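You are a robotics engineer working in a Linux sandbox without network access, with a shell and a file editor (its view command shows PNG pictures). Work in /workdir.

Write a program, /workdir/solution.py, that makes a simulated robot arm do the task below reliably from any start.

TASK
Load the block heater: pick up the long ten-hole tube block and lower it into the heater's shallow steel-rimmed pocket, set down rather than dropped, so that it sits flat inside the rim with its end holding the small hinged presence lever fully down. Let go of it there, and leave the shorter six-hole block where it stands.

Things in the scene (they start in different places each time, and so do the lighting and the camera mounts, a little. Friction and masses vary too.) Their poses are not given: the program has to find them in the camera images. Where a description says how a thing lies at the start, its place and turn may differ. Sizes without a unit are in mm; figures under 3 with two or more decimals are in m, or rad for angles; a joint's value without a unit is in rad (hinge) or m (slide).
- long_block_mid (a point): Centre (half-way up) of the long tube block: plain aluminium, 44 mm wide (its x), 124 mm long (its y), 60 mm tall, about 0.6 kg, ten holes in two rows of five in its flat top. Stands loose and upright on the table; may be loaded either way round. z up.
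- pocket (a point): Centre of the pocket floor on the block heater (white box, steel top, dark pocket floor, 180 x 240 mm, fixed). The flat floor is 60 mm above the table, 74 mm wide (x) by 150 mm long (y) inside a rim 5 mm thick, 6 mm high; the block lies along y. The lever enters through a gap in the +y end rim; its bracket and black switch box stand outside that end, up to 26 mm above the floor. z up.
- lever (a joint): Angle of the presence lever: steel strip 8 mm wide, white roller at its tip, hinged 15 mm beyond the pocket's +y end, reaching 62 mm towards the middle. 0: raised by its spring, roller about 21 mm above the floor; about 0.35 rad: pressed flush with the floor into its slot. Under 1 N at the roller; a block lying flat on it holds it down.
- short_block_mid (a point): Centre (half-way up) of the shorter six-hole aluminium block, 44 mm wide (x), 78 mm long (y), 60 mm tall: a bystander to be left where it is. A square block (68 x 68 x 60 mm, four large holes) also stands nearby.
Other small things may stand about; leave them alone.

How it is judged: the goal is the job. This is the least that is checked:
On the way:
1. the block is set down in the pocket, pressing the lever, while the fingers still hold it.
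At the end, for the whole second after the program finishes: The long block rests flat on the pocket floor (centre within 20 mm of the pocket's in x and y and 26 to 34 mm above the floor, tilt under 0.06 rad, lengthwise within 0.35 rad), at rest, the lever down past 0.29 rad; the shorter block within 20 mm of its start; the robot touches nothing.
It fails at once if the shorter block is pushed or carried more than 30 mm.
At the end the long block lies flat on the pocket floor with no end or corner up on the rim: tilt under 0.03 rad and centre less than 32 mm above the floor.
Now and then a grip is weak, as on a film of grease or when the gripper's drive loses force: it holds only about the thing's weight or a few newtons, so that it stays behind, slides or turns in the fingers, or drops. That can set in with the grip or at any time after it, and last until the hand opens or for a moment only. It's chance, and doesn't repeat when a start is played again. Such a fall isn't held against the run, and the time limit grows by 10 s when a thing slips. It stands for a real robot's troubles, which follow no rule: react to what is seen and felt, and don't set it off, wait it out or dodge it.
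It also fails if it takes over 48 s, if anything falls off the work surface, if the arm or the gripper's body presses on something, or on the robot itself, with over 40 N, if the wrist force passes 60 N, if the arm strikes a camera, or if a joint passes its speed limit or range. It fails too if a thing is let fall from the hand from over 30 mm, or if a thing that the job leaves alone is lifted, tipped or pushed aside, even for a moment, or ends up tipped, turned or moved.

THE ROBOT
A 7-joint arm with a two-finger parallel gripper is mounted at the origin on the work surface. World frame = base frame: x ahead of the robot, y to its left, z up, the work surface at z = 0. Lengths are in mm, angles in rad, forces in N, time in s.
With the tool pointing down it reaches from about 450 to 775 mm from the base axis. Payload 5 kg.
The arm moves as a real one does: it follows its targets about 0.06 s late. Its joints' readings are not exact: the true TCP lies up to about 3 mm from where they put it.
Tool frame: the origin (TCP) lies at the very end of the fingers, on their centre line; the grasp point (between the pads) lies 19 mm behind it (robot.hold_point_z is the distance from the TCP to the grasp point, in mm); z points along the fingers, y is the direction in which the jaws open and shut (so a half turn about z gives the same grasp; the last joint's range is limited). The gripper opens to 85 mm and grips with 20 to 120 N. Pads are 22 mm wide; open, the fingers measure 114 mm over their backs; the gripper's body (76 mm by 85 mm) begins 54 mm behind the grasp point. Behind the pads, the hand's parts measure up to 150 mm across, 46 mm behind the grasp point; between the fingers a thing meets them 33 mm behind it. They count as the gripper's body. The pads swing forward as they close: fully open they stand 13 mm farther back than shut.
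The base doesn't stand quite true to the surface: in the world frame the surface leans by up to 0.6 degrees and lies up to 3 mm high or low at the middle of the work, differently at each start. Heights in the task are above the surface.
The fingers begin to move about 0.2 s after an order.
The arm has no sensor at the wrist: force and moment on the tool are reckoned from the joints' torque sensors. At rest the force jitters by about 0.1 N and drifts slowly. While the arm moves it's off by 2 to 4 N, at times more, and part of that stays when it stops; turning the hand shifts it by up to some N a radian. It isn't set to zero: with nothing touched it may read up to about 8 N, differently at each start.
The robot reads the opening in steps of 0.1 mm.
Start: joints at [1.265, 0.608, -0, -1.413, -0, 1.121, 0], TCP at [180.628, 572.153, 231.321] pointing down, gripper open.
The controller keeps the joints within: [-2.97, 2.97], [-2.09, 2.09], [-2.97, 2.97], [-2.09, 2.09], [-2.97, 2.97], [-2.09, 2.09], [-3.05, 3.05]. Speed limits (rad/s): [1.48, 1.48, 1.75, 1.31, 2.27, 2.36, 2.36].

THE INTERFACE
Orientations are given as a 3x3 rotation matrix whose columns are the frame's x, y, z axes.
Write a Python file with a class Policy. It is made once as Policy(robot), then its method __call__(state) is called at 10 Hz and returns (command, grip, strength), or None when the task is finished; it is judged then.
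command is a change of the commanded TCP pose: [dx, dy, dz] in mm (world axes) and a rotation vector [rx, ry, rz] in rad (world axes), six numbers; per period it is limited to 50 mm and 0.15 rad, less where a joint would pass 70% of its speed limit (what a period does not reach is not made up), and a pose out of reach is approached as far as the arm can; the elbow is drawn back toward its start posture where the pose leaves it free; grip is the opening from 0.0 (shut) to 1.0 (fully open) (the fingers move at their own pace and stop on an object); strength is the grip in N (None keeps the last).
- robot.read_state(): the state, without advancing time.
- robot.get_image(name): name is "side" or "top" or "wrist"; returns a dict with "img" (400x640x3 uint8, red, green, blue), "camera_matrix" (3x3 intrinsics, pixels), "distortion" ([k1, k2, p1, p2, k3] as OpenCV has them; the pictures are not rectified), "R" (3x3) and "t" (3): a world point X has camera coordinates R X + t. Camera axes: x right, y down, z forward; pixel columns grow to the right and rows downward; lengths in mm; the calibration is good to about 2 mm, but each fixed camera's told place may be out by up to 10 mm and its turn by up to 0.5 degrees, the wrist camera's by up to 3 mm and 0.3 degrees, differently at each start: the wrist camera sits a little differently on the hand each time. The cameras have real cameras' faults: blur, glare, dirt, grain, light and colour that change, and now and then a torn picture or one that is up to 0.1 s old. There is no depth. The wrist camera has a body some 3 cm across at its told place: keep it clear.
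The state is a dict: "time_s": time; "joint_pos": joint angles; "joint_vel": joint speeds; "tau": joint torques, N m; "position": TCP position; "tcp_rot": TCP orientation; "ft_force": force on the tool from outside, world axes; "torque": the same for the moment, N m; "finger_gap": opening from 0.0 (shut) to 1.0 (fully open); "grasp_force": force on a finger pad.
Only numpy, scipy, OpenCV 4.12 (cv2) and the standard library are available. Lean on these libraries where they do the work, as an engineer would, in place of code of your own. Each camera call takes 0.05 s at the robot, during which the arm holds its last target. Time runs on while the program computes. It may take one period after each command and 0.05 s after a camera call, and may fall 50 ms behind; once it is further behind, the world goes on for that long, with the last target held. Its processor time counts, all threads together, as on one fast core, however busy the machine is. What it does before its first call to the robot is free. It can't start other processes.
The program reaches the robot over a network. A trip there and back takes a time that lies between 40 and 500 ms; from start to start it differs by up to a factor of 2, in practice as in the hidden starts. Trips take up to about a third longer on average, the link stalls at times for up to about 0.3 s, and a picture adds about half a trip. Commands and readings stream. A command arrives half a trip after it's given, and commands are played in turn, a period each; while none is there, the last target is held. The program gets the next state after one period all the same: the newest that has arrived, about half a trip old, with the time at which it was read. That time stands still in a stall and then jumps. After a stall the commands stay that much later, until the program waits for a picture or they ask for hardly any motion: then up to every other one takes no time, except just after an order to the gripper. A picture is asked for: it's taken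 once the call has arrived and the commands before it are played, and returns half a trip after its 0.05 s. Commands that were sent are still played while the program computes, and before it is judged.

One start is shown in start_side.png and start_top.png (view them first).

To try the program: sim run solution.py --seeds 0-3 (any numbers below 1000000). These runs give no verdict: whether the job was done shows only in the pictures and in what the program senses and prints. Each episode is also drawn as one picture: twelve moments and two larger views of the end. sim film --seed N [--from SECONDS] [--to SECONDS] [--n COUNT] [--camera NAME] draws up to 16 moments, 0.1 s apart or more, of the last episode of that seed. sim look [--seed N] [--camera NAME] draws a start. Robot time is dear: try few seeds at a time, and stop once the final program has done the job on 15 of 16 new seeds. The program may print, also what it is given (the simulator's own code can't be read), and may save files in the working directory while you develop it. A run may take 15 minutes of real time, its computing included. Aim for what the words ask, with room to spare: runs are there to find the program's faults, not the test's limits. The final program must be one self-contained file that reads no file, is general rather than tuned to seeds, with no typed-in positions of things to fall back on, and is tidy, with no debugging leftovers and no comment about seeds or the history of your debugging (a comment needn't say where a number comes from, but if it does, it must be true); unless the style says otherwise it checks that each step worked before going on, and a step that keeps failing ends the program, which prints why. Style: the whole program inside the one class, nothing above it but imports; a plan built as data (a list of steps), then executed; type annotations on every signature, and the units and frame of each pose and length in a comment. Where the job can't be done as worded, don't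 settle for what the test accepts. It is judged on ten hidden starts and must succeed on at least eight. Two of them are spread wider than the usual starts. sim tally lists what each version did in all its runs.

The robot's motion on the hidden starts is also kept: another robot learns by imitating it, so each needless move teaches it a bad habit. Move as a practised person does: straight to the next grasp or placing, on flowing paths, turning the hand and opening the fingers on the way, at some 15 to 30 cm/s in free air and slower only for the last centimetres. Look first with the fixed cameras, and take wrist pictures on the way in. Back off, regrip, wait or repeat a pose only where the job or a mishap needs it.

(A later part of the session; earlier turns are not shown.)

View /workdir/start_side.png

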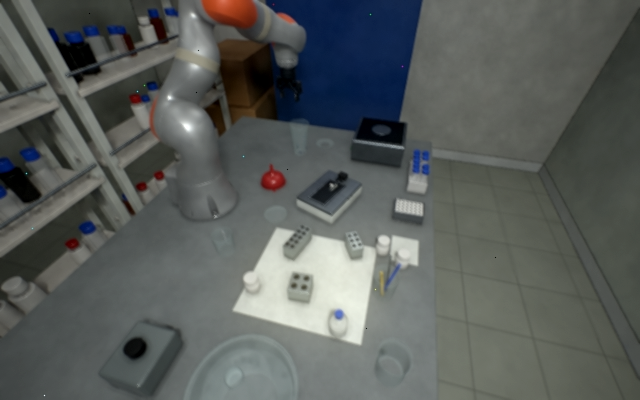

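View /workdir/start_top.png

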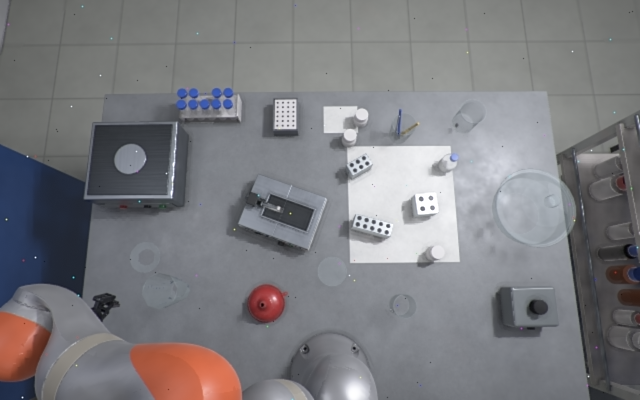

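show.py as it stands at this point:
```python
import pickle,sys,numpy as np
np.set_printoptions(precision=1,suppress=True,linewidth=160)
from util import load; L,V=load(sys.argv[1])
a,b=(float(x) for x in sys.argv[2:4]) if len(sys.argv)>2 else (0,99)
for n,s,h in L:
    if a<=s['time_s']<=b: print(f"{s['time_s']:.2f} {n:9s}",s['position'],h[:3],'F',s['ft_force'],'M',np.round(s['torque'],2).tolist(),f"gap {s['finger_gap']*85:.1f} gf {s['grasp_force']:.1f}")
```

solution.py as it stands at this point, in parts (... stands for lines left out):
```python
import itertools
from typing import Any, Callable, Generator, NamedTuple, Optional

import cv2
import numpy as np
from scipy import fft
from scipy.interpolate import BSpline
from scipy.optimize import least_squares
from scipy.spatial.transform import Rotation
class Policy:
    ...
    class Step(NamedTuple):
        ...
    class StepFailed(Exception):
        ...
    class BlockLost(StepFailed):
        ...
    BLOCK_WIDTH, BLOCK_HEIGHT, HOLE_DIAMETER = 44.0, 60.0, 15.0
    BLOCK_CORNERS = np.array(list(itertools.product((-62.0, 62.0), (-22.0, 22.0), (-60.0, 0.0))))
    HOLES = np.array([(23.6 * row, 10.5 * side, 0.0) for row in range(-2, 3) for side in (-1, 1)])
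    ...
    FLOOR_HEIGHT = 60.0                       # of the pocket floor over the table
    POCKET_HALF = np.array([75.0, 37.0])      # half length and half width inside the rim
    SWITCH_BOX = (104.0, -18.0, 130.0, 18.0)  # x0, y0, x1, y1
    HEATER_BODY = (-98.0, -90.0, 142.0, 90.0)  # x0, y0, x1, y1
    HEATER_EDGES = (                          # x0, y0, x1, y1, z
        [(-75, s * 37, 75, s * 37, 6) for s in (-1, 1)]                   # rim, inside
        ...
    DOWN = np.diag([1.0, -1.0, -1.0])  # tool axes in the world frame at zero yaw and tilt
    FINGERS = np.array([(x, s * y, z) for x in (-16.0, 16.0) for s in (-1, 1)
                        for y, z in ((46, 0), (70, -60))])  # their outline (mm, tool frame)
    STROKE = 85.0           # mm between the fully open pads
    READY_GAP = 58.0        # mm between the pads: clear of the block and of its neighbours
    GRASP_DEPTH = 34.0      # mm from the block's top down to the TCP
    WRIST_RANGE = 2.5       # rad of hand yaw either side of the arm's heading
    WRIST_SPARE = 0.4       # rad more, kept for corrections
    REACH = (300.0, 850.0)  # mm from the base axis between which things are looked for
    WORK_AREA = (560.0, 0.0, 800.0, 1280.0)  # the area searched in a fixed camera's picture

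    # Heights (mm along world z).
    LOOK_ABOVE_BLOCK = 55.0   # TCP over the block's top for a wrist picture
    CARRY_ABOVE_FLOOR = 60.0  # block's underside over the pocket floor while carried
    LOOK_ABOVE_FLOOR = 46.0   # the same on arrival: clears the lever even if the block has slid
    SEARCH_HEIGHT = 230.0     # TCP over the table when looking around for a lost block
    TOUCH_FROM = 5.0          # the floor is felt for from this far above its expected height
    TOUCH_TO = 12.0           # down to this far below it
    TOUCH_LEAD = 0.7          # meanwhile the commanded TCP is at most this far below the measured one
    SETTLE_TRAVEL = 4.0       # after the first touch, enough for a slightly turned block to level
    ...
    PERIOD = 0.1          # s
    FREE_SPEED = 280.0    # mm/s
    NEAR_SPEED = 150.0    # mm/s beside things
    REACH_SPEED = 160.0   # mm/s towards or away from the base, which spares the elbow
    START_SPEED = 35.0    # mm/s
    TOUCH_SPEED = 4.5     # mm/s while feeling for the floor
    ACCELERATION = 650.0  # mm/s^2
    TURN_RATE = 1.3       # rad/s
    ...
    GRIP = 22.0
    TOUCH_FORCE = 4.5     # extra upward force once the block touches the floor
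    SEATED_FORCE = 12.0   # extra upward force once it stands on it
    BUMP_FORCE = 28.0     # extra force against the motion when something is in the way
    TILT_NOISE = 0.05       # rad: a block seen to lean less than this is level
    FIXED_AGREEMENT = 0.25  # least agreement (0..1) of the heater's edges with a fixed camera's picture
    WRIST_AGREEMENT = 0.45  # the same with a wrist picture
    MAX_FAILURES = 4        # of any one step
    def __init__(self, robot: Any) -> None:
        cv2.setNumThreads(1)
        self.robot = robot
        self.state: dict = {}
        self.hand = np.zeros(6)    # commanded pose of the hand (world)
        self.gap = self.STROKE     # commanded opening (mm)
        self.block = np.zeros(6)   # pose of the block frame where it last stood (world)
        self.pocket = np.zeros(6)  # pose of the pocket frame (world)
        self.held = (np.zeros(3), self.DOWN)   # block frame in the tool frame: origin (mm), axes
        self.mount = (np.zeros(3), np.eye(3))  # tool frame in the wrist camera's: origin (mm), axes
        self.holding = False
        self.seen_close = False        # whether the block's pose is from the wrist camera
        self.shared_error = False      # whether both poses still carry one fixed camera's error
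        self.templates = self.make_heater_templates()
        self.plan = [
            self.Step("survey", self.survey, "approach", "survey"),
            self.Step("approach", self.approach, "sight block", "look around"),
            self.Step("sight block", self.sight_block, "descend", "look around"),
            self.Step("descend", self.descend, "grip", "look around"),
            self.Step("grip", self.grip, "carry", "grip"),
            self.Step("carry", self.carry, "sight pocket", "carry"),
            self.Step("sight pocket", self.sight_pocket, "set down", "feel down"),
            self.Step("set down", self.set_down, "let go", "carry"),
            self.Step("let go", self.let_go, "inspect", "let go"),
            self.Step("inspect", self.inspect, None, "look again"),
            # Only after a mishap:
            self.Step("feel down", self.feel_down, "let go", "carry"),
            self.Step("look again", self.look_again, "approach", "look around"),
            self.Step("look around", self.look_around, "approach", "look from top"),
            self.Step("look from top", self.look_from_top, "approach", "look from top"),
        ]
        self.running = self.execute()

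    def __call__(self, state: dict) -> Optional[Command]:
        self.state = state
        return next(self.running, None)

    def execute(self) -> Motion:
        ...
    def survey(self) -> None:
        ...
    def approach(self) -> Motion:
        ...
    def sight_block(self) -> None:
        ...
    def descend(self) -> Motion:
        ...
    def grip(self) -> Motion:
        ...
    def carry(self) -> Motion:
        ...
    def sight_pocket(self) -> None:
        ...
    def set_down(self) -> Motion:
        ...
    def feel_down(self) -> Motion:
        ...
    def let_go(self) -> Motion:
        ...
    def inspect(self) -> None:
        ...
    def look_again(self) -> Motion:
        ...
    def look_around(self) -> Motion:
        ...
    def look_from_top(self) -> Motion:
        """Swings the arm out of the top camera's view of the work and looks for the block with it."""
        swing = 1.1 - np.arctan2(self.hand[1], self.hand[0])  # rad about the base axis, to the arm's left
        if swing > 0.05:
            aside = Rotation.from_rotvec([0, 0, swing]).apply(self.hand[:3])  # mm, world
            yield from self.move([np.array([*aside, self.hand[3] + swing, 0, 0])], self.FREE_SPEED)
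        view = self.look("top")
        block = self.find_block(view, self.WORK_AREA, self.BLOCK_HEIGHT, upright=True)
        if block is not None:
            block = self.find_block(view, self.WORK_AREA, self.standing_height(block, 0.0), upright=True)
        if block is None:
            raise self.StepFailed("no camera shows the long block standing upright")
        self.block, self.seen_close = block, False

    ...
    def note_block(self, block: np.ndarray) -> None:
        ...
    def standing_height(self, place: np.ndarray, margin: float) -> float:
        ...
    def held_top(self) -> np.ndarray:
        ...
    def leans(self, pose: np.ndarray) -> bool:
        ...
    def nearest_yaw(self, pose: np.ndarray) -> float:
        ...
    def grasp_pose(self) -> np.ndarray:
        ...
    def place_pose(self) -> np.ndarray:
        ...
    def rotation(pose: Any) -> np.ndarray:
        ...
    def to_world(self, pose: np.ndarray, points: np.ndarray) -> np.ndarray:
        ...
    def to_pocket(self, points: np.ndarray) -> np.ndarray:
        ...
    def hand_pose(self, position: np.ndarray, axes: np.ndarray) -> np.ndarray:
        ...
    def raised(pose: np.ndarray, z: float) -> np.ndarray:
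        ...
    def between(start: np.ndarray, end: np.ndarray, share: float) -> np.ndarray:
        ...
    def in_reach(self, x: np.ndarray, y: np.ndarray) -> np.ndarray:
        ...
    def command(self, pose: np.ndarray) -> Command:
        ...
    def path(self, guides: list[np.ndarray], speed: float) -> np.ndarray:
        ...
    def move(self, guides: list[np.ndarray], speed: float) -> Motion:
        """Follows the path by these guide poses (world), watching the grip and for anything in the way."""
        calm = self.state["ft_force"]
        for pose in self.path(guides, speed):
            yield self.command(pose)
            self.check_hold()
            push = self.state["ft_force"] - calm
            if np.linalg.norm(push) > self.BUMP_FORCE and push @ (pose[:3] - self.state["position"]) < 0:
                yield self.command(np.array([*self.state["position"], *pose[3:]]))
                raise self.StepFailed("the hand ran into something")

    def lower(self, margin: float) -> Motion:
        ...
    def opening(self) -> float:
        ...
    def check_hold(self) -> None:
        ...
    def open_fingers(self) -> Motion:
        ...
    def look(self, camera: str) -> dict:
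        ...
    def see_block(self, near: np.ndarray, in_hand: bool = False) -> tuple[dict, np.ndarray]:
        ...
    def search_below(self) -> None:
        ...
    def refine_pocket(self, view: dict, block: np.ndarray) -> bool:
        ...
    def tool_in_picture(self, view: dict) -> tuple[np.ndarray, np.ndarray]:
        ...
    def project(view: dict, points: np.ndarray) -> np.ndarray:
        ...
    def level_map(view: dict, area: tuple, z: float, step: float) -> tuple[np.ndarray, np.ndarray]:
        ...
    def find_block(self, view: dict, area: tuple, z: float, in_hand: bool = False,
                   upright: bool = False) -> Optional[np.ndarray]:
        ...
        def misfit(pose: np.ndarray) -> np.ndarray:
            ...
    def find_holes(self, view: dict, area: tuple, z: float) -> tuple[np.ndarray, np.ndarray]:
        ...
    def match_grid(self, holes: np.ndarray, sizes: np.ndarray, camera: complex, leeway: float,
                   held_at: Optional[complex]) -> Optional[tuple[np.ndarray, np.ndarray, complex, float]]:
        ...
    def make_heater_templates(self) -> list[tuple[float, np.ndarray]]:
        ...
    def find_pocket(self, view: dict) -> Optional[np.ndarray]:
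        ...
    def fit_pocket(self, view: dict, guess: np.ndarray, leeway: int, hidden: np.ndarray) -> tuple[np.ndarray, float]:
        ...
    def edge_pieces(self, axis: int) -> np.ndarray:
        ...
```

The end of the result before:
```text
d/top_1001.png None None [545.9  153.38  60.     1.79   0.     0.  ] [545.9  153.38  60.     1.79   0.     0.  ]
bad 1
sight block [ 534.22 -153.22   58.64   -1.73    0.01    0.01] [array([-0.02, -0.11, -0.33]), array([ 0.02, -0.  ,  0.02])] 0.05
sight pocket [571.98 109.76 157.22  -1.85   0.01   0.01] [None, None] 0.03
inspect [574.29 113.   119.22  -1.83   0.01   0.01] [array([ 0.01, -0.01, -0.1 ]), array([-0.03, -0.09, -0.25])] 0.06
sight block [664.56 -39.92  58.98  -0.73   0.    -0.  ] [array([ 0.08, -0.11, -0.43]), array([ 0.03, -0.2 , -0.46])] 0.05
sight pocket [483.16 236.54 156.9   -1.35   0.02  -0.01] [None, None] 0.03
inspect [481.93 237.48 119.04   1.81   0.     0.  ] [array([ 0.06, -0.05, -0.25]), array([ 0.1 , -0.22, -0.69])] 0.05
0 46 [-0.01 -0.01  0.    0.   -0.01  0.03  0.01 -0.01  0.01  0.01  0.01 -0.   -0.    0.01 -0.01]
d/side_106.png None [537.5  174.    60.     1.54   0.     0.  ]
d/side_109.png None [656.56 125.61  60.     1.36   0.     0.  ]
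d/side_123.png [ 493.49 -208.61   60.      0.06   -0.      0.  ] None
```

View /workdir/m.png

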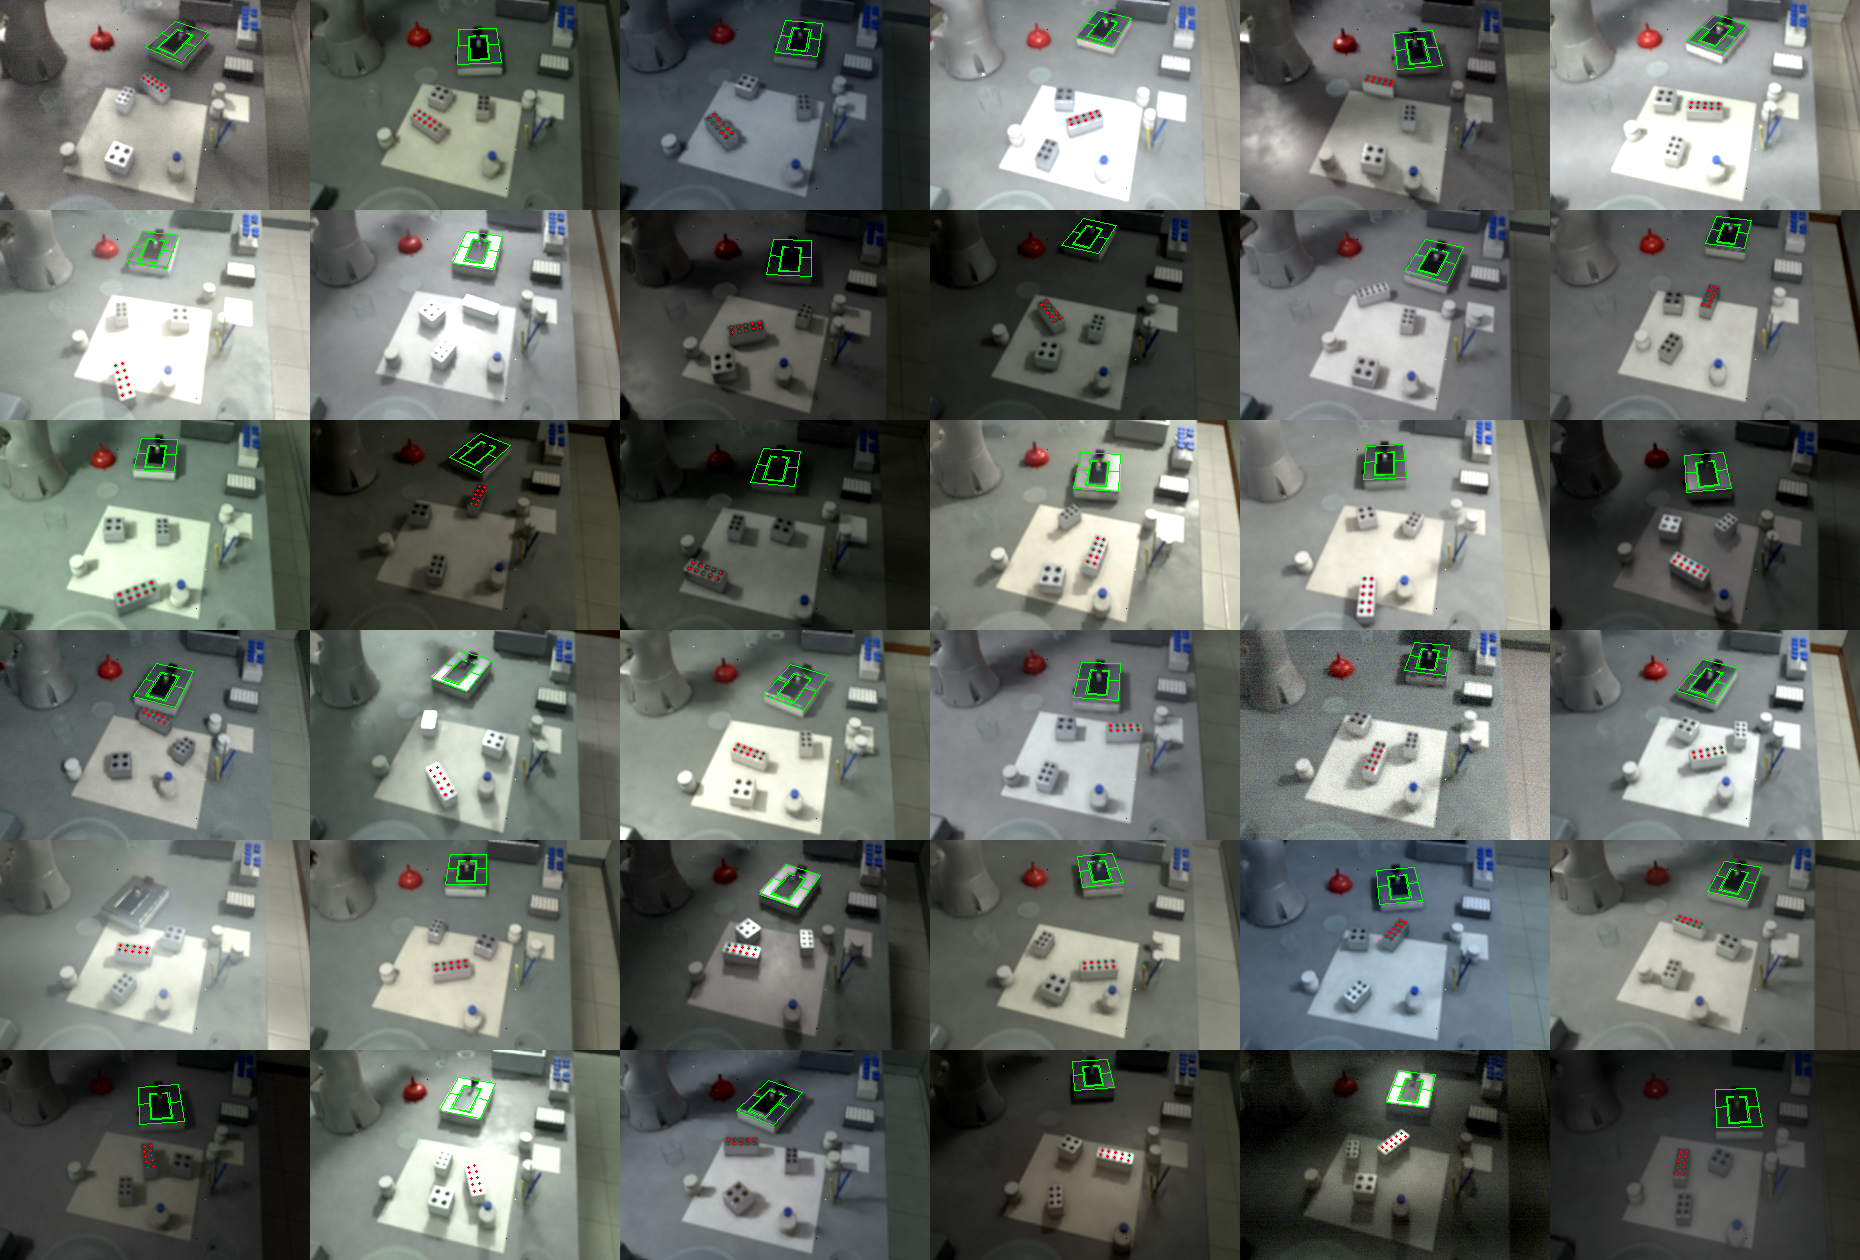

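```bash
cd /workdir; sim run solution.py --seeds 1000-1001 | grep -v drawn; sim run solution.py --seeds 2000-2007
```

```text
seed 1000: ran (15.14 s, 0.15 s of it while the program computed)
  peaks (forces smoothed over 0.04 s; joint_speed as a share of its limit): {'wrist_N': 15.22, 'joint_speed': 0.33}
  printed:
    Done: the long block stands flat in the pocket.
seed 1001: ran (13.14 s, 0.08 s of it while the program computed)
  peaks (forces smoothed over 0.04 s; joint_speed as a share of its limit): {'wrist_N': 16.77, 'joint_speed': 0.46}
  printed:
    Done: the long block stands flat in the pocket.
2 run
seed 2000: ran (12.42 s, 0.05 s of it while the program computed)
  peaks (forces smoothed over 0.04 s; joint_speed as a share of its limit): {'wrist_N': 15.9, 'joint_speed': 0.3}
  printed:
    Done: the long block stands flat in the pocket.
seed 2001: ran (14.13 s, 0.12 s of it while the program computed)
  peaks (forces smoothed over 0.04 s; joint_speed as a share of its limit): {'wrist_N': 18.01, 'joint_speed': 0.3}
  printed:
    Done: the long block stands flat in the pocket.
seed 2002: ran (12.76 s, 0.2 s of it while the program computed)
  peaks (forces smoothed over 0.04 s; joint_speed as a share of its limit): {'wrist_N': 22.9, 'joint_speed': 0.33}
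  printed:
    Done: the long block stands flat in the pocket.
seed 2003: ran (14.04 s, 0.07 s of it while the program computed)
  peaks (forces smoothed over 0.04 s; joint_speed as a share of its limit): {'wrist_N': 25.4, 'joint_speed': 0.34}
  printed:
    Done: the long block stands flat in the pocket.
seed 2004: ran (14.72 s, 0.1 s of it while the program computed)
  peaks (forces smoothed over 0.04 s; joint_speed as a share of its limit): {'wrist_N': 19.93, 'joint_speed': 0.32}
  printed:
    Done: the long block stands flat in the pocket.
seed 2005: ran (13.94 s, 0.17 s of it while the program computed)
  peaks (forces smoothed over 0.04 s; joint_speed as a share of its limit): {'wrist_N': 16.59, 'joint_speed': 0.33}
  printed:
    Done: the long block stands flat in the pocket.
seed 2006: ran (12.64 s, 0.23 s of it while the program computed)
  peaks (forces smoothed over 0.04 s; joint_speed as a share of its limit): {'wrist_N': 19.37, 'joint_speed': 0.36}
  printed:
    Done: the long block stands flat in the pocket.
seed 2007: ran (12.5 s, 0.07 s of it while the program computed)
  peaks (forces smoothed over 0.04 s; joint_speed as a share of its limit): {'wrist_N': 19.25, 'joint_speed': 0.35}
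  printed:
    Done: the long block stands flat in the pocket.
seed 2000 drawn, picture: /workdir/pics/film_43_2000.png
seed 2001 drawn, picture: /workdir/pics/film_43_2001.png
seed 2002 drawn, picture: /workdir/pics/film_43_2002.png
seed 2003 drawn, picture: /workdir/pics/film_43_2003.png
seed 2004 drawn, picture: /workdir/pics/film_43_2004.png
seed 2005 drawn, picture: /workdir/pics/film_43_2005.png
seed 2006 drawn, picture: /workdir/pics/film_43_2006.png
seed 2007 drawn, picture: /workdir/pics/film_43_2007.png
8 run
```

```bash
cd /workdir; sim run solution.py --seeds 2008-2015 | grep -v drawn; python -c "
import cv2,glob,numpy as np
ims=[cv2.resize(cv2.imread(sorted(glob.glob(f'pics/film_*_{s}.png'))[-1])[675:],None,fx=.5,fy=.5,interpolation=cv2.INTER_AREA) for s in range(2000,2016)]
ims+=[ims[0]*0]*2
cv2.imwrite('m.png',np.vstack([np.hstack(ims[i:i+3]) for i in range(0,18,3)]))"
```

View /workdir/m.png

```text
seed 2008: ran (12.78 s, 0.06 s of it while the program computed)
  peaks (forces smoothed over 0.04 s; joint_speed as a share of its limit): {'wrist_N': 28.45, 'joint_speed': 0.47}
  printed:
    Done: the long block stands flat in the pocket.
seed 2009: ran (13.99 s, 0.12 s of it while the program computed)
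  peaks (forces smoothed over 0.04 s; joint_speed as a share of its limit): {'wrist_N': 17.67, 'joint_speed': 0.32}
  printed:
    Done: the long block stands flat in the pocket.
seed 2010: ran (13.52 s, 0.11 s of it while the program computed)
  peaks (forces smoothed over 0.04 s; joint_speed as a share of its limit): {'wrist_N': 19.73, 'joint_speed': 0.36}
  printed:
    Done: the long block stands flat in the pocket.
seed 2011: ran (14.22 s, 0.06 s of it while the program computed)
  peaks (forces smoothed over 0.04 s; joint_speed as a share of its limit): {'wrist_N': 20.05, 'joint_speed': 0.36}
  printed:
    6.5 s: 'carry' failed: the hand ran into something.
    Done: the long block stands flat in the pocket.
seed 2012: ran (14.48 s, 0.07 s of it while the program computed)
  peaks (forces smoothed over 0.04 s; joint_speed as a share of its limit): {'wrist_N': 23.59, 'joint_speed': 0.4}
  printed:
    Done: the long block stands flat in the pocket.
seed 2013: ran (13.03 s, 0.09 s of it while the program computed)
  peaks (forces smoothed over 0.04 s; joint_speed as a share of its limit): {'wrist_N': 10.91, 'joint_speed': 0.51}
  printed:
    Done: the long block stands flat in the pocket.
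seed 2014: ran (13.99 s, 0.19 s of it while the program computed)
  peaks (forces smoothed over 0.04 s; joint_speed as a share of its limit): {'wrist_N': 12.76, 'joint_speed': 0.29}
  printed:
    Done: the long block stands flat in the pocket.
seed 2015: ran (13.08 s, 0.1 s of it while the program computed)
  peaks (forces smoothed over 0.04 s; joint_speed as a share of its limit): {'wrist_N': 23.17, 'joint_speed': 0.5}
  printed:
    Done: the long block stands flat in the pocket.
8 run
```

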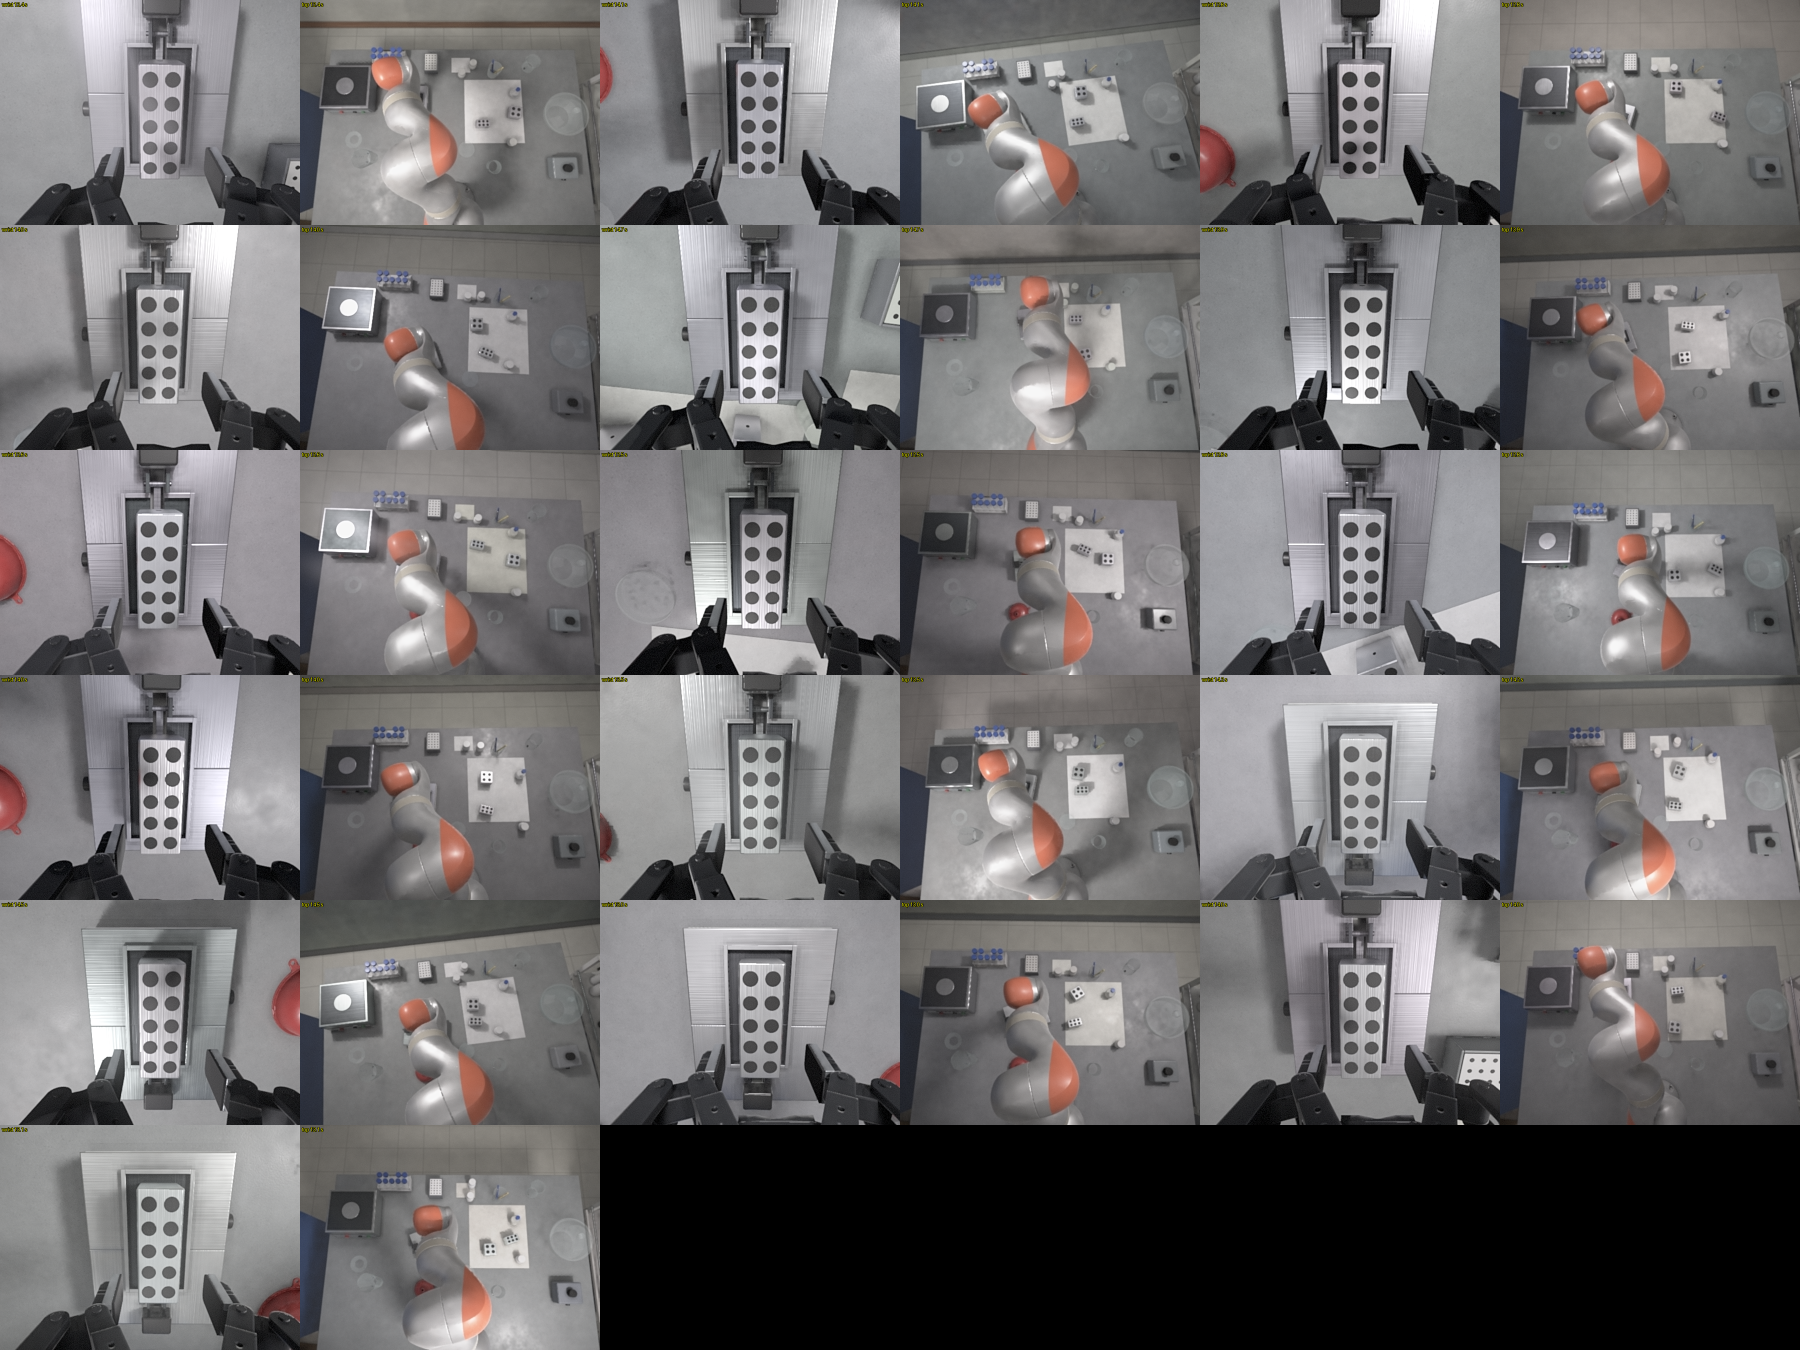

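```bash
cd /workdir; cat solution.py devtail.py > dev.py; sim run dev.py --seeds 2011 | tee o.txt; python show.py $(awk '/log /{print $2}' o.txt) 5.7 7.2
cat dev.py - > devD.py <<'E'
    n=0
    def descend(s):
        s.n+=1
        if s.n==1:
            s.block[2]+=40; yield from super().descend(); s.block[2]-=40
        else:
            s.block[2]+=24; yield from super().descend(); s.block[2]-=24
E
sim run devD.py --seeds 23
```

```text
seed 2011: ran (14.22 s, 0.06 s of it while the program computed)
  peaks (forces smoothed over 0.04 s; joint_speed as a share of its limit): {'wrist_N': 20.05, 'joint_speed': 0.36}
  printed:
    log 219279684
    6.5 s: 'carry' failed: the hand ran into something.
       held [  0.11   0.88 -34.07] pitch 0.0 fit [ 1.65 -1.87  2.    0.  ] q 0.62
       11.6 contact-expected 0.1
       in pocket [ 0.27 -0.05 59.87] 0.001 [-0.01  0.01]
    Done: the long block stands flat in the pocket.
seed 2011 drawn, picture: /workdir/pics/film_52_2011.png
1 run
5.73 grip      [ 418.6 -296.9   28.1] [ 418.7 -297.    22.7] F [-9.6 -1.9  2. ] M [-0.52, 1.07, -1.37] gap 58.0 gf 0.0
5.83 grip      [ 418.6 -296.9   23.5] [ 418.7 -297.    22.7] F [-8.9 -1.   1.9] M [-0.41, 0.97, -1.25] gap 58.0 gf 0.0
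5.93 grip      [ 418.6 -296.9   22.6] [ 418.7 -297.    22.7] F [-9.3 -0.9  2. ] M [-0.4, 1.0, -1.26] gap 58.0 gf 0.0
6.03 grip      [ 418.7 -296.9   22.6] [ 418.7 -297.    22.7] F [-9.2 -1.   2.1] M [-0.41, 1.02, -1.25] gap 56.6 gf 0.0
6.13 carry     [ 418.8 -297.    22.7] [ 418.7 -297.    29.3] F [-12.3   0.4  20.4] M [0.1, 2.16, -1.31] gap 43.6 gf 20.3
6.23 carry     [ 418.8 -297.    22.8] [ 418.7 -297.    42.2] F [-8.6 -0.4  8.2] M [-0.35, 1.13, -1.26] gap 43.5 gf 22.5
6.33 carry     [ 418.4 -296.7   26.6] [ 418.7 -297.    61.3] F [-9.2 -1.3 -7.3] M [-0.28, 1.05, -1.27] gap 43.5 gf 24.0
6.43 carry     [ 418.4 -296.7   37.2] [ 418.4 -296.7   37.2] F [-8.6 -1.5 -8. ] M [-0.21, 1.02, -1.25] gap 43.5 gf 24.0
6.53 carry     [ 418.4 -296.7   54.1] [ 418.4 -296.7   44. ] F [-9.  -0.5 -5.4] M [-0.2, 1.01, -1.13] gap 43.5 gf 24.1
6.63 carry     [ 419.3 -297.4   46.6] [ 418.4 -296.7   57.2] F [-7.5 -1.4 -4.2] M [-0.37, 0.82, -1.16] gap 43.5 gf 24.2
6.73 carry     [ 417.7 -296.1   40.9] [ 418.4 -296.7   76.9] F [-9.3 -1.  -8.2] M [-0.3, 1.05, -1.26] gap 43.5 gf 24.4
6.83 carry     [ 418.  -296.5   52. ] [ 418.4 -296.7   99.2] F [-9.1 -0.8 -6.2] M [-0.33, 1.0, -1.27] gap 43.5 gf 24.4
6.93 carry     [ 418.1 -296.5   69.5] [ 418.5 -296.6  115.4] F [-8.6 -0.7 -7. ] M [-0.18, 1.0, -1.18] gap 43.5 gf 24.4
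7.03 carry     [ 418.3 -296.6   91. ] [ 420.9 -293.2  126.7] F [-9.3  0.1 -5.9] M [-0.18, 1.07, -1.24] gap 43.5 gf 24.5
7.13 carry     [ 418.4 -296.6  109.5] [ 426.9 -284.5  135.3] F [-9.2  0.4 -5.6] M [-0.13, 1.03, -1.19] gap 43.5 gf 24.6
seed 23: ran (17.82 s, 0.05 s of it while the program computed)
  peaks (forces smoothed over 0.04 s; joint_speed as a share of its limit): {'wrist_N': 17.88, 'joint_speed': 0.29}
  printed:
    log 219291560
    6.8 s: 'grip' failed: the block is out of the fingers.
       held [ 0.11  0.41 -9.47] pitch 0.0 fit [-3.63 -1.43 -4.    0.02] q 0.69
       15.3 contact-expected -0.2
       in pocket [ 0.48 -0.04 60.38] 0.001 [-0.   -0.01]
    Done: the long block stands flat in the pocket.
seed 23 drawn, picture: /workdir/pics/film_53_23.png
1 run
```

```bash
cd /workdir; python - <<'E'
s=open('solution.py').read()
def rep(a,b):
    global s
    assert a in s,a
    s=s.replace(a,b)
rep("import itertools\n","import itertools\nfrom collections import deque\n")
rep("        self.state: dict = {}\n","        self.state: dict = {}\n        self.forces: deque = deque(maxlen=7)  # the latest forces on the tool (N, world)\n")
rep("        self.state = state\n        return next","        self.state = state\n        self.forces.append(state[\"ft_force\"])\n        return next")
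rep('''        calm = self.state["ft_force"]\n''','''        calm = np.median(self.forces, axis=0)  # N, world; the median ignores the jolt of the closing pads\n''')
rep("swing = 1.1 - np.arctan2(self.hand[1], self.hand[0])  # rad about the base axis, to the arm's left","swing = self.ASIDE - np.arctan2(self.hand[1], self.hand[0])  # rad about the base axis")
rep("    REACH = (300","    ASIDE = 1.1             # rad of arm heading that leaves the top camera a free view\n    REACH = (300")
open('solution.py','w').write(s)
import ast
t=ast.parse(s); print([type(n).__name__ for n in t.body])
for n in ast.walk(t):
    if isinstance(n,ast.Lambda): print('lambda',n.lineno)
    if isinstance(n,ast.FunctionDef) and (n.returns is None or any(a.annotation is None and a.arg!='self' for a in n.args.args)): print('unannotated',n.name)
import re
print('unused',[c for c in set(re.findall(r'\b[A-Z][A-Z_]{2,}\b',s)) if s.count(c)<2 and 'cv2.'+c not in s], max(map(len,s.splitlines())), len(s.splitlines()), re.findall('dbg|seed',s))
E
sim run solution.py --seeds 3000-3007 | grep -v drawn
```

```text
['Import', 'ImportFrom', 'ImportFrom', 'Import', 'Import', 'ImportFrom', 'ImportFrom', 'ImportFrom', 'ImportFrom', 'ClassDef']
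unused [] 118 734 []
seed 3000: ran (12.7 s, 0.08 s of it while the program computed)
  peaks (forces smoothed over 0.04 s; joint_speed as a share of its limit): {'wrist_N': 20.73, 'joint_speed': 0.4}
  printed:
    Done: the long block stands flat in the pocket.
seed 3001: ran (13.29 s, 0.08 s of it while the program computed)
  peaks (forces smoothed over 0.04 s; joint_speed as a share of its limit): {'wrist_N': 13.31, 'joint_speed': 0.32}
  printed:
    Done: the long block stands flat in the pocket.
seed 3002: ran (12.98 s, 0.07 s of it while the program computed)
  peaks (forces smoothed over 0.04 s; joint_speed as a share of its limit): {'wrist_N': 24.74, 'joint_speed': 0.36}
  printed:
    Done: the long block stands flat in the pocket.
seed 3003: ran (11.64 s, 0.12 s of it while the program computed)
  peaks (forces smoothed over 0.04 s; joint_speed as a share of its limit): {'wrist_N': 18.48, 'joint_speed': 0.3}
  printed:
    Done: the long block stands flat in the pocket.
seed 3004: ran (15.03 s, 0.21 s of it while the program computed)
  peaks (forces smoothed over 0.04 s; joint_speed as a share of its limit): {'wrist_N': 10.22, 'joint_speed': 0.32}
  printed:
    5.8 s: 'carry' failed: the block is out of the fingers.
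    Done: the long block stands flat in the pocket.
seed 3005: ran (13.73 s, 0.08 s of it while the program computed)
  peaks (forces smoothed over 0.04 s; joint_speed as a share of its limit): {'wrist_N': 19.11, 'joint_speed': 0.3}
  printed:
    Done: the long block stands flat in the pocket.
seed 3006: ran (13.31 s, 0.17 s of it while the program computed)
  peaks (forces smoothed over 0.04 s; joint_speed as a share of its limit): {'wrist_N': 20.68, 'joint_speed': 0.37}
  printed:
    Done: the long block stands flat in the pocket.
seed 3007: ran (13.67 s, 0.2 s of it while the program computed)
  peaks (forces smoothed over 0.04 s; joint_speed as a share of its limit): {'wrist_N': 18.83, 'joint_speed': 0.35}
  printed:
    Done: the long block stands flat in the pocket.
8 run
```

```bash
cd /workdir; sim run solution.py --seeds 3008-3015 | grep -v drawn; python -c "
import cv2,glob,numpy as np
ims=[cv2.resize(cv2.imread(sorted(glob.glob(f'pics/film_*_{s}.png'))[-1])[675:],None,fx=.5,fy=.5,interpolation=cv2.INTER_AREA) for s in range(3000,3016)]
ims+=[ims[0]*0]*2
cv2.imwrite('m.png',np.vstack([np.hstack(ims[i:i+3]) for i in range(0,18,3)]))"; sim tally | tail -8
```

View /workdir/m.png

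```text
seed 3008: ran (14.47 s, 0.08 s of it while the program computed)
  peaks (forces smoothed over 0.04 s; joint_speed as a share of its limit): {'wrist_N': 16.9, 'joint_speed': 0.31}
  printed:
    Done: the long block stands flat in the pocket.
seed 3009: ran (15.82 s, 0.16 s of it while the program computed)
  peaks (forces smoothed over 0.04 s; joint_speed as a share of its limit): {'wrist_N': 17.51, 'joint_speed': 0.44}
  printed:
    6.1 s: 'carry' failed: the block is out of the fingers.
    Done: the long block stands flat in the pocket.
seed 3010: ran (12.53 s)
  peaks (forces smoothed over 0.04 s; joint_speed as a share of its limit): {'wrist_N': 24.84, 'joint_speed': 0.46}
  printed:
    Done: the long block stands flat in the pocket.
seed 3011: ran (12.67 s, 0.07 s of it while the program computed)
  peaks (forces smoothed over 0.04 s; joint_speed as a share of its limit): {'wrist_N': 12.5, 'joint_speed': 0.3}
  printed:
    Done: the long block stands flat in the pocket.
seed 3012: ran (13.6 s, 0.08 s of it while the program computed)
  peaks (forces smoothed over 0.04 s; joint_speed as a share of its limit): {'wrist_N': 26.47, 'joint_speed': 0.33}
  printed:
    Done: the long block stands flat in the pocket.
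seed 3013: ran (15.01 s, 0.09 s of it while the program computed)
  peaks (forces smoothed over 0.04 s; joint_speed as a share of its limit): {'wrist_N': 11.76, 'joint_speed': 0.37}
  printed:
    Done: the long block stands flat in the pocket.
seed 3014: ran (12.67 s, 0.16 s of it while the program computed)
  peaks (forces smoothed over 0.04 s; joint_speed as a share of its limit): {'wrist_N': 13.83, 'joint_speed': 0.53}
  printed:
    Done: the long block stands flat in the pocket.
seed 3015: ran (12.62 s, 0.09 s of it while the program computed)
  peaks (forces smoothed over 0.04 s; joint_speed as a share of its limit): {'wrist_N': 9.99, 'joint_speed': 0.52}
  printed:
    Done: the long block stands flat in the pocket.
8 run
version 8, devB.py: 1 runs, on seeds 21; peak wrist force 18 N, highest fall 0 mm, largest shift of a thing to be left alone 0 mm
version 9, devC.py: 1 runs, on seeds 22; peak wrist force 25 N, highest fall 0 mm, largest shift of a thing to be left alone 0 mm
version 10, devA2.py: 1 runs, on seeds 20; peak wrist force 26 N, highest fall 0 mm, largest shift of a thing to be left alone 0 mm
version 11, solution.py: 8 runs, on seeds 1000-1007; peak wrist force 25 N, highest fall 0 mm, largest shift of a thing to be left alone 0 mm
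version 12, solution.py: 18 runs, on seeds 1000-1001,2000-2015; peak wrist force 28 N, highest fall 0 mm, largest shift of a thing to be left alone 0 mm
version 13, dev.py: 1 runs, on seeds 2011; peak wrist force 20 N, highest fall 0 mm, largest shift of a thing to be left alone 0 mm
version 14, devD.py: 1 runs, on seeds 23; peak wrist force 18 N, highest fall 0 mm, largest shift of a thing to be left alone 0 mm
version 15, solution.py as it stands: 16 runs, on seeds 3000-3015; peak wrist force 26 N, highest fall 12 mm, largest shift of a thing to be left alone 0 mm
```

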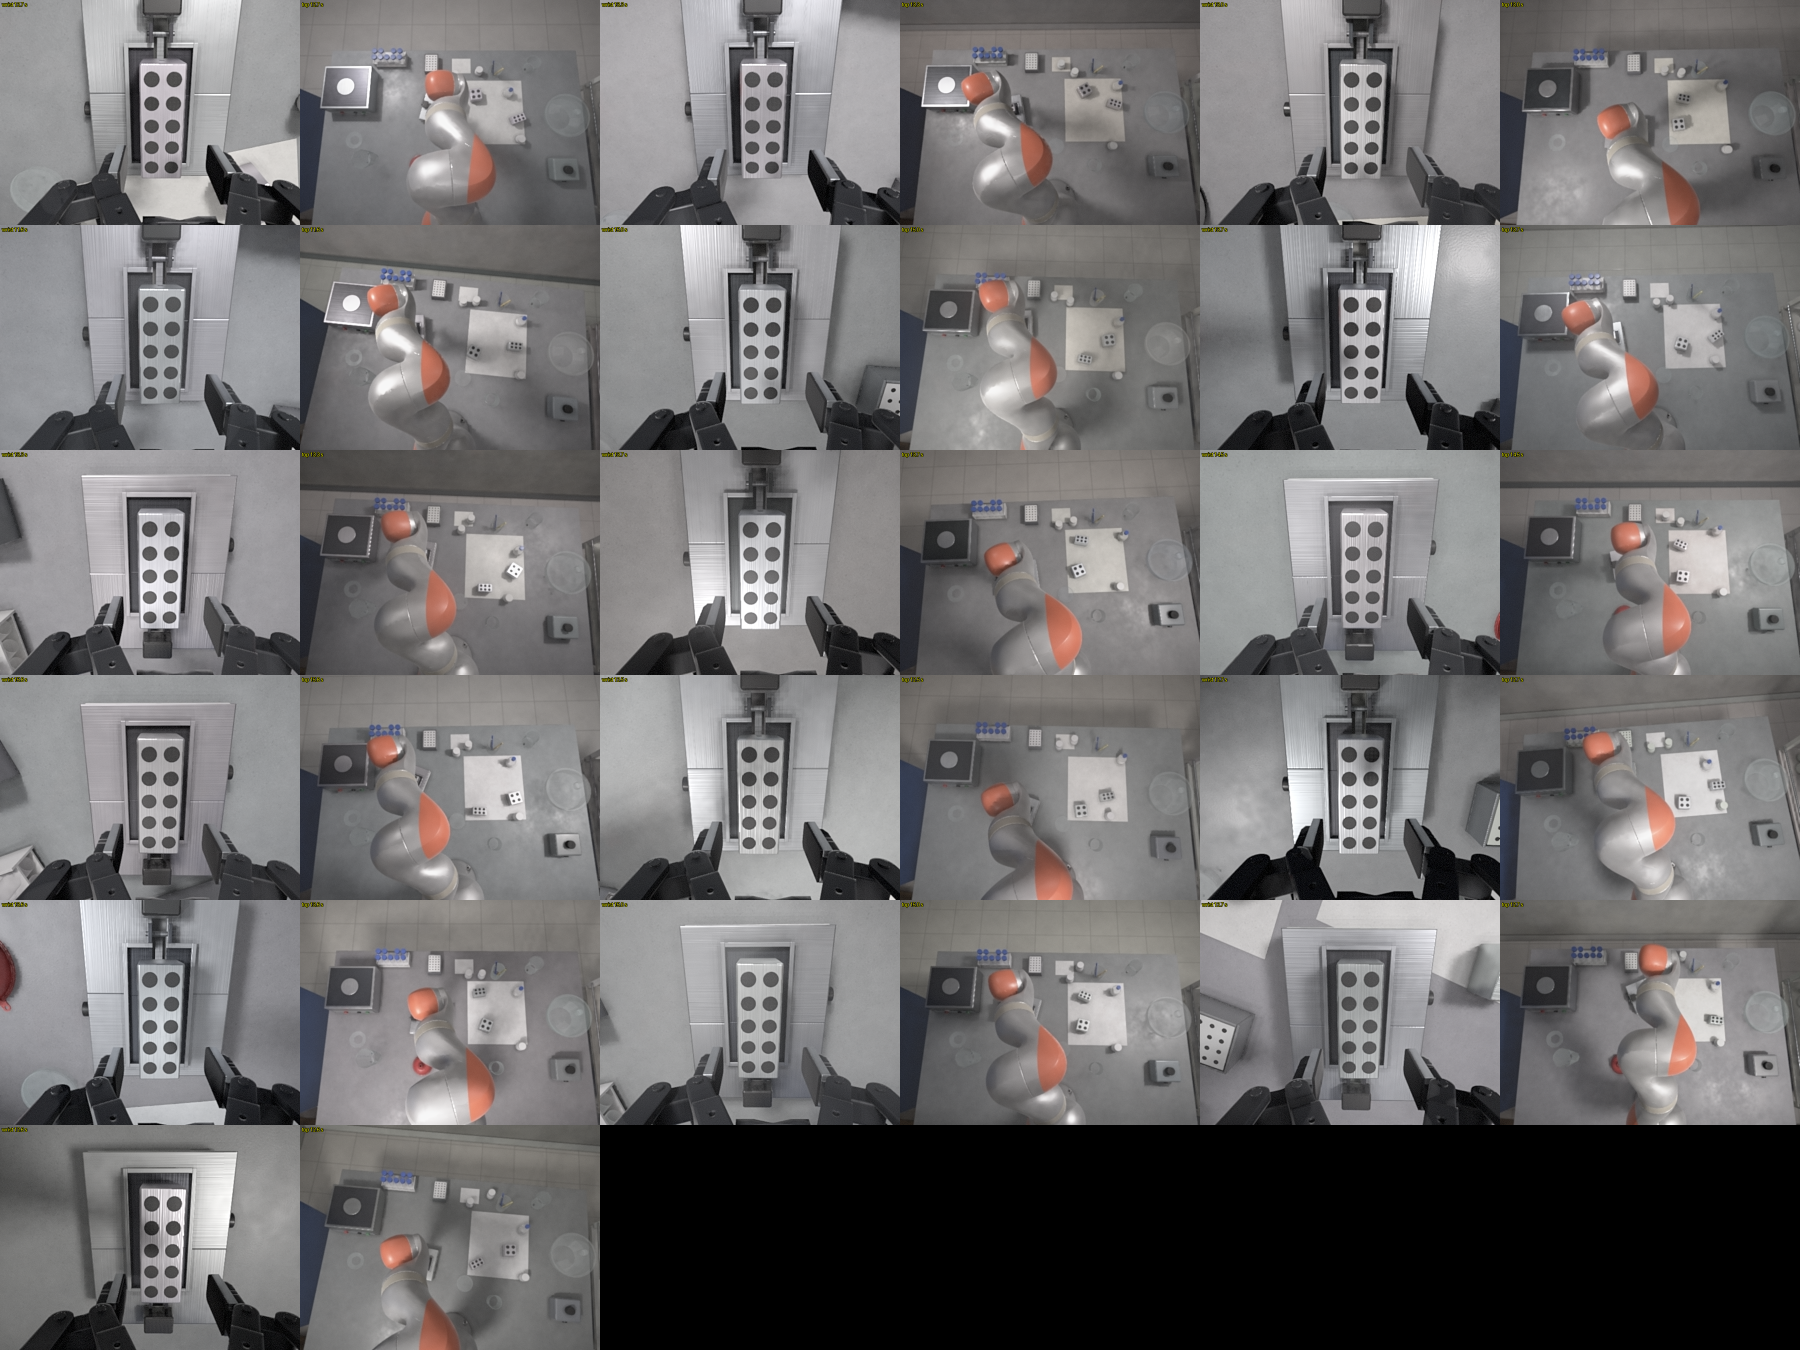

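```bash
cd /workdir; a=$(sim film --seed 3004 --from 5.1 --to 6.2 --n 8 --camera wrist | sed 's/picture: //'); b=$(sim film --seed 3009 --from 5.4 --to 6.5 --n 8 --camera wrist| sed 's/picture: //'); python -c "
import cv2,numpy as np
cv2.imwrite('pics/slips.png',np.vstack([cv2.imread('$a'),cv2.imread('$b')]))"; sim tally | head -8; rm -rf d __pycache__ dev*.py probe*.py tv*.py old1.py util.py show.py meas.py m.png m2.png o.txt; ls
```

View /workdir/pics/slips.png

```text
versions 1-3: 7 runs
version 4, dev2.py: 2 runs, on seeds 2-3; peak wrist force 60 N, highest fall 0 mm, largest shift of a thing to be left alone 0 mm
version 5, dev.py: 4 runs, on seeds 3-6; peak wrist force 22 N, highest fall 0 mm, largest shift of a thing to be left alone 0 mm
version 6, dev.py: 8 runs, on seeds 7-14; peak wrist force 25 N, highest fall 0 mm, largest shift of a thing to be left alone 0 mm
version 7, devA.py: 1 runs, on seeds 20; peak wrist force 29 N, highest fall 0 mm, largest shift of a thing to be left alone 0 mm
version 8, devB.py: 1 runs, on seeds 21; peak wrist force 18 N, highest fall 0 mm, largest shift of a thing to be left alone 0 mm
version 9, devC.py: 1 runs, on seeds 22; peak wrist force 25 N, highest fall 0 mm, largest shift of a thing to be left alone 0 mm
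version 10, devA2.py: 1 runs, on seeds 20; peak wrist force 26 N, highest fall 0 mm, largest shift of a thing to be left alone 0 mm
pics
solution.py
start_side.png
start_top.png
```

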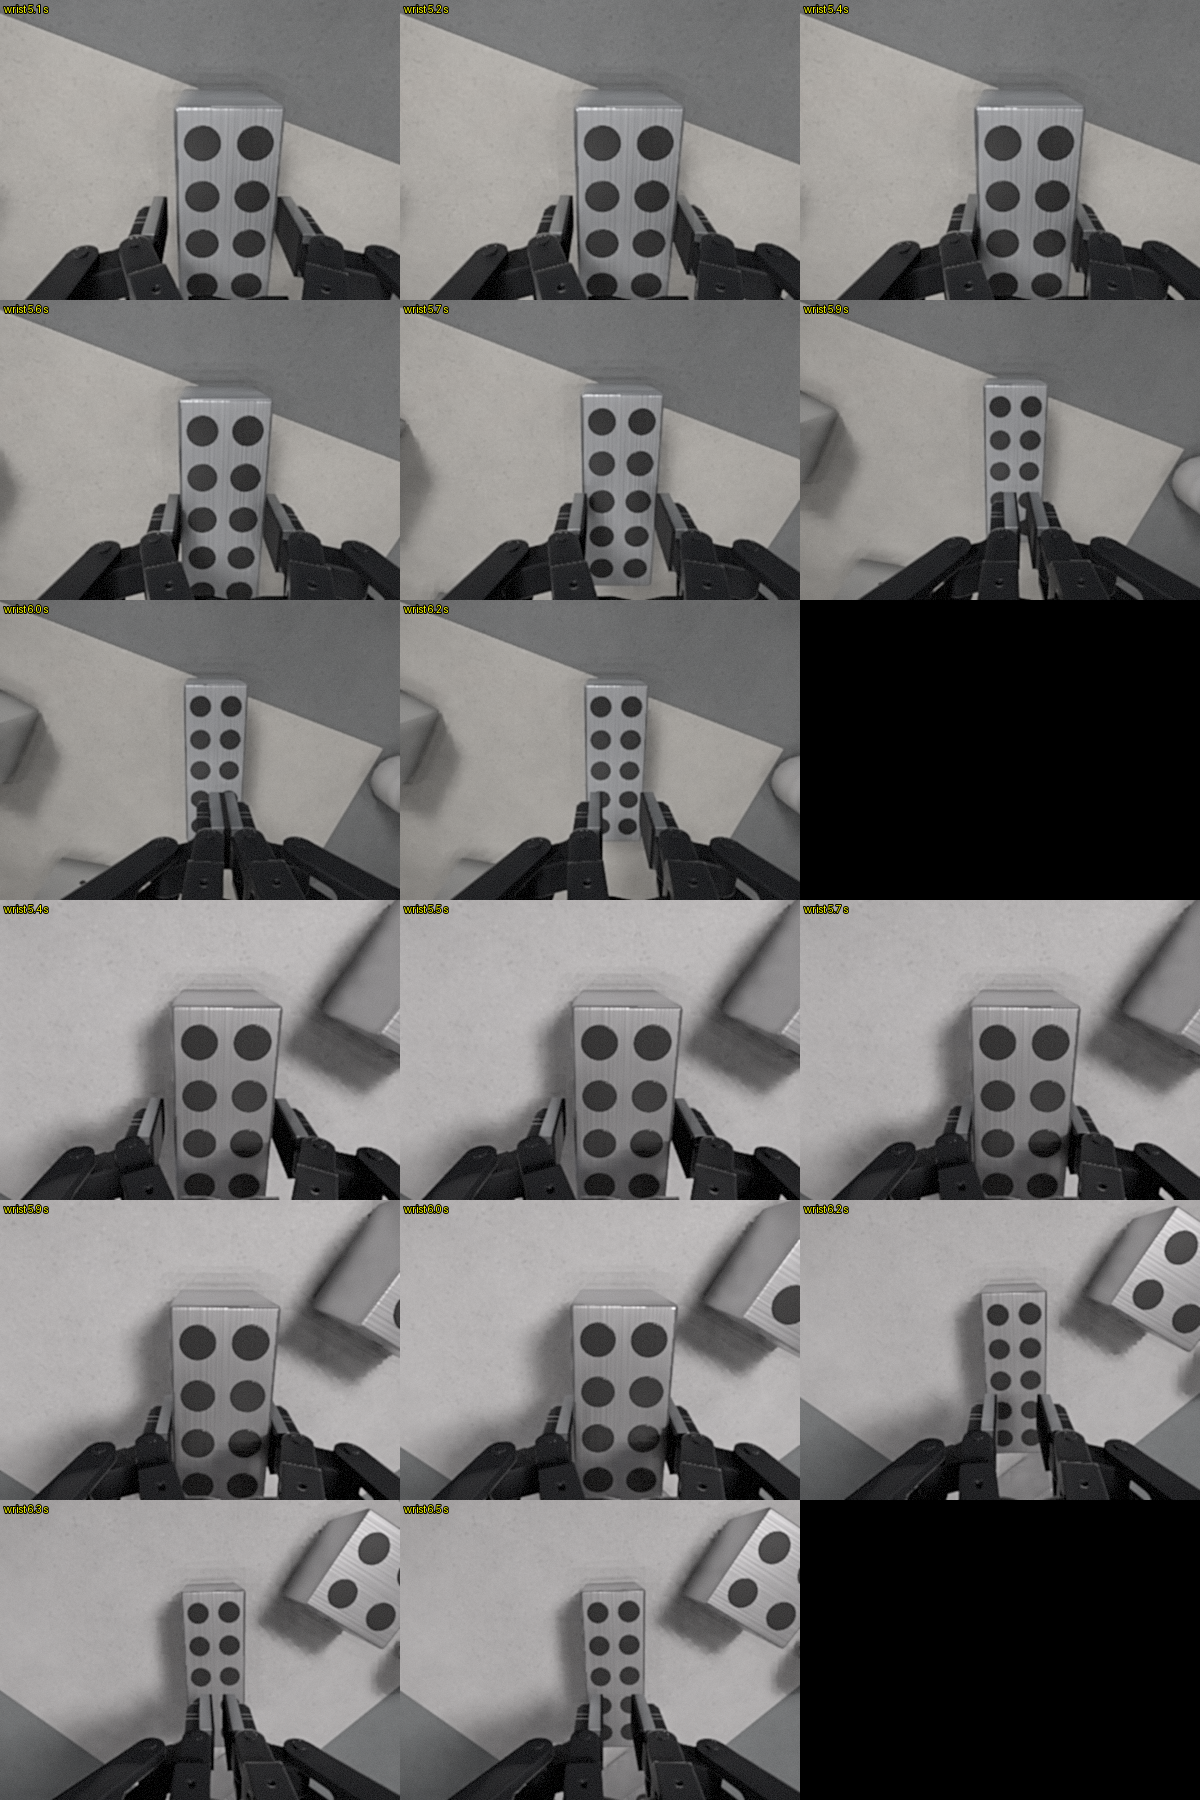

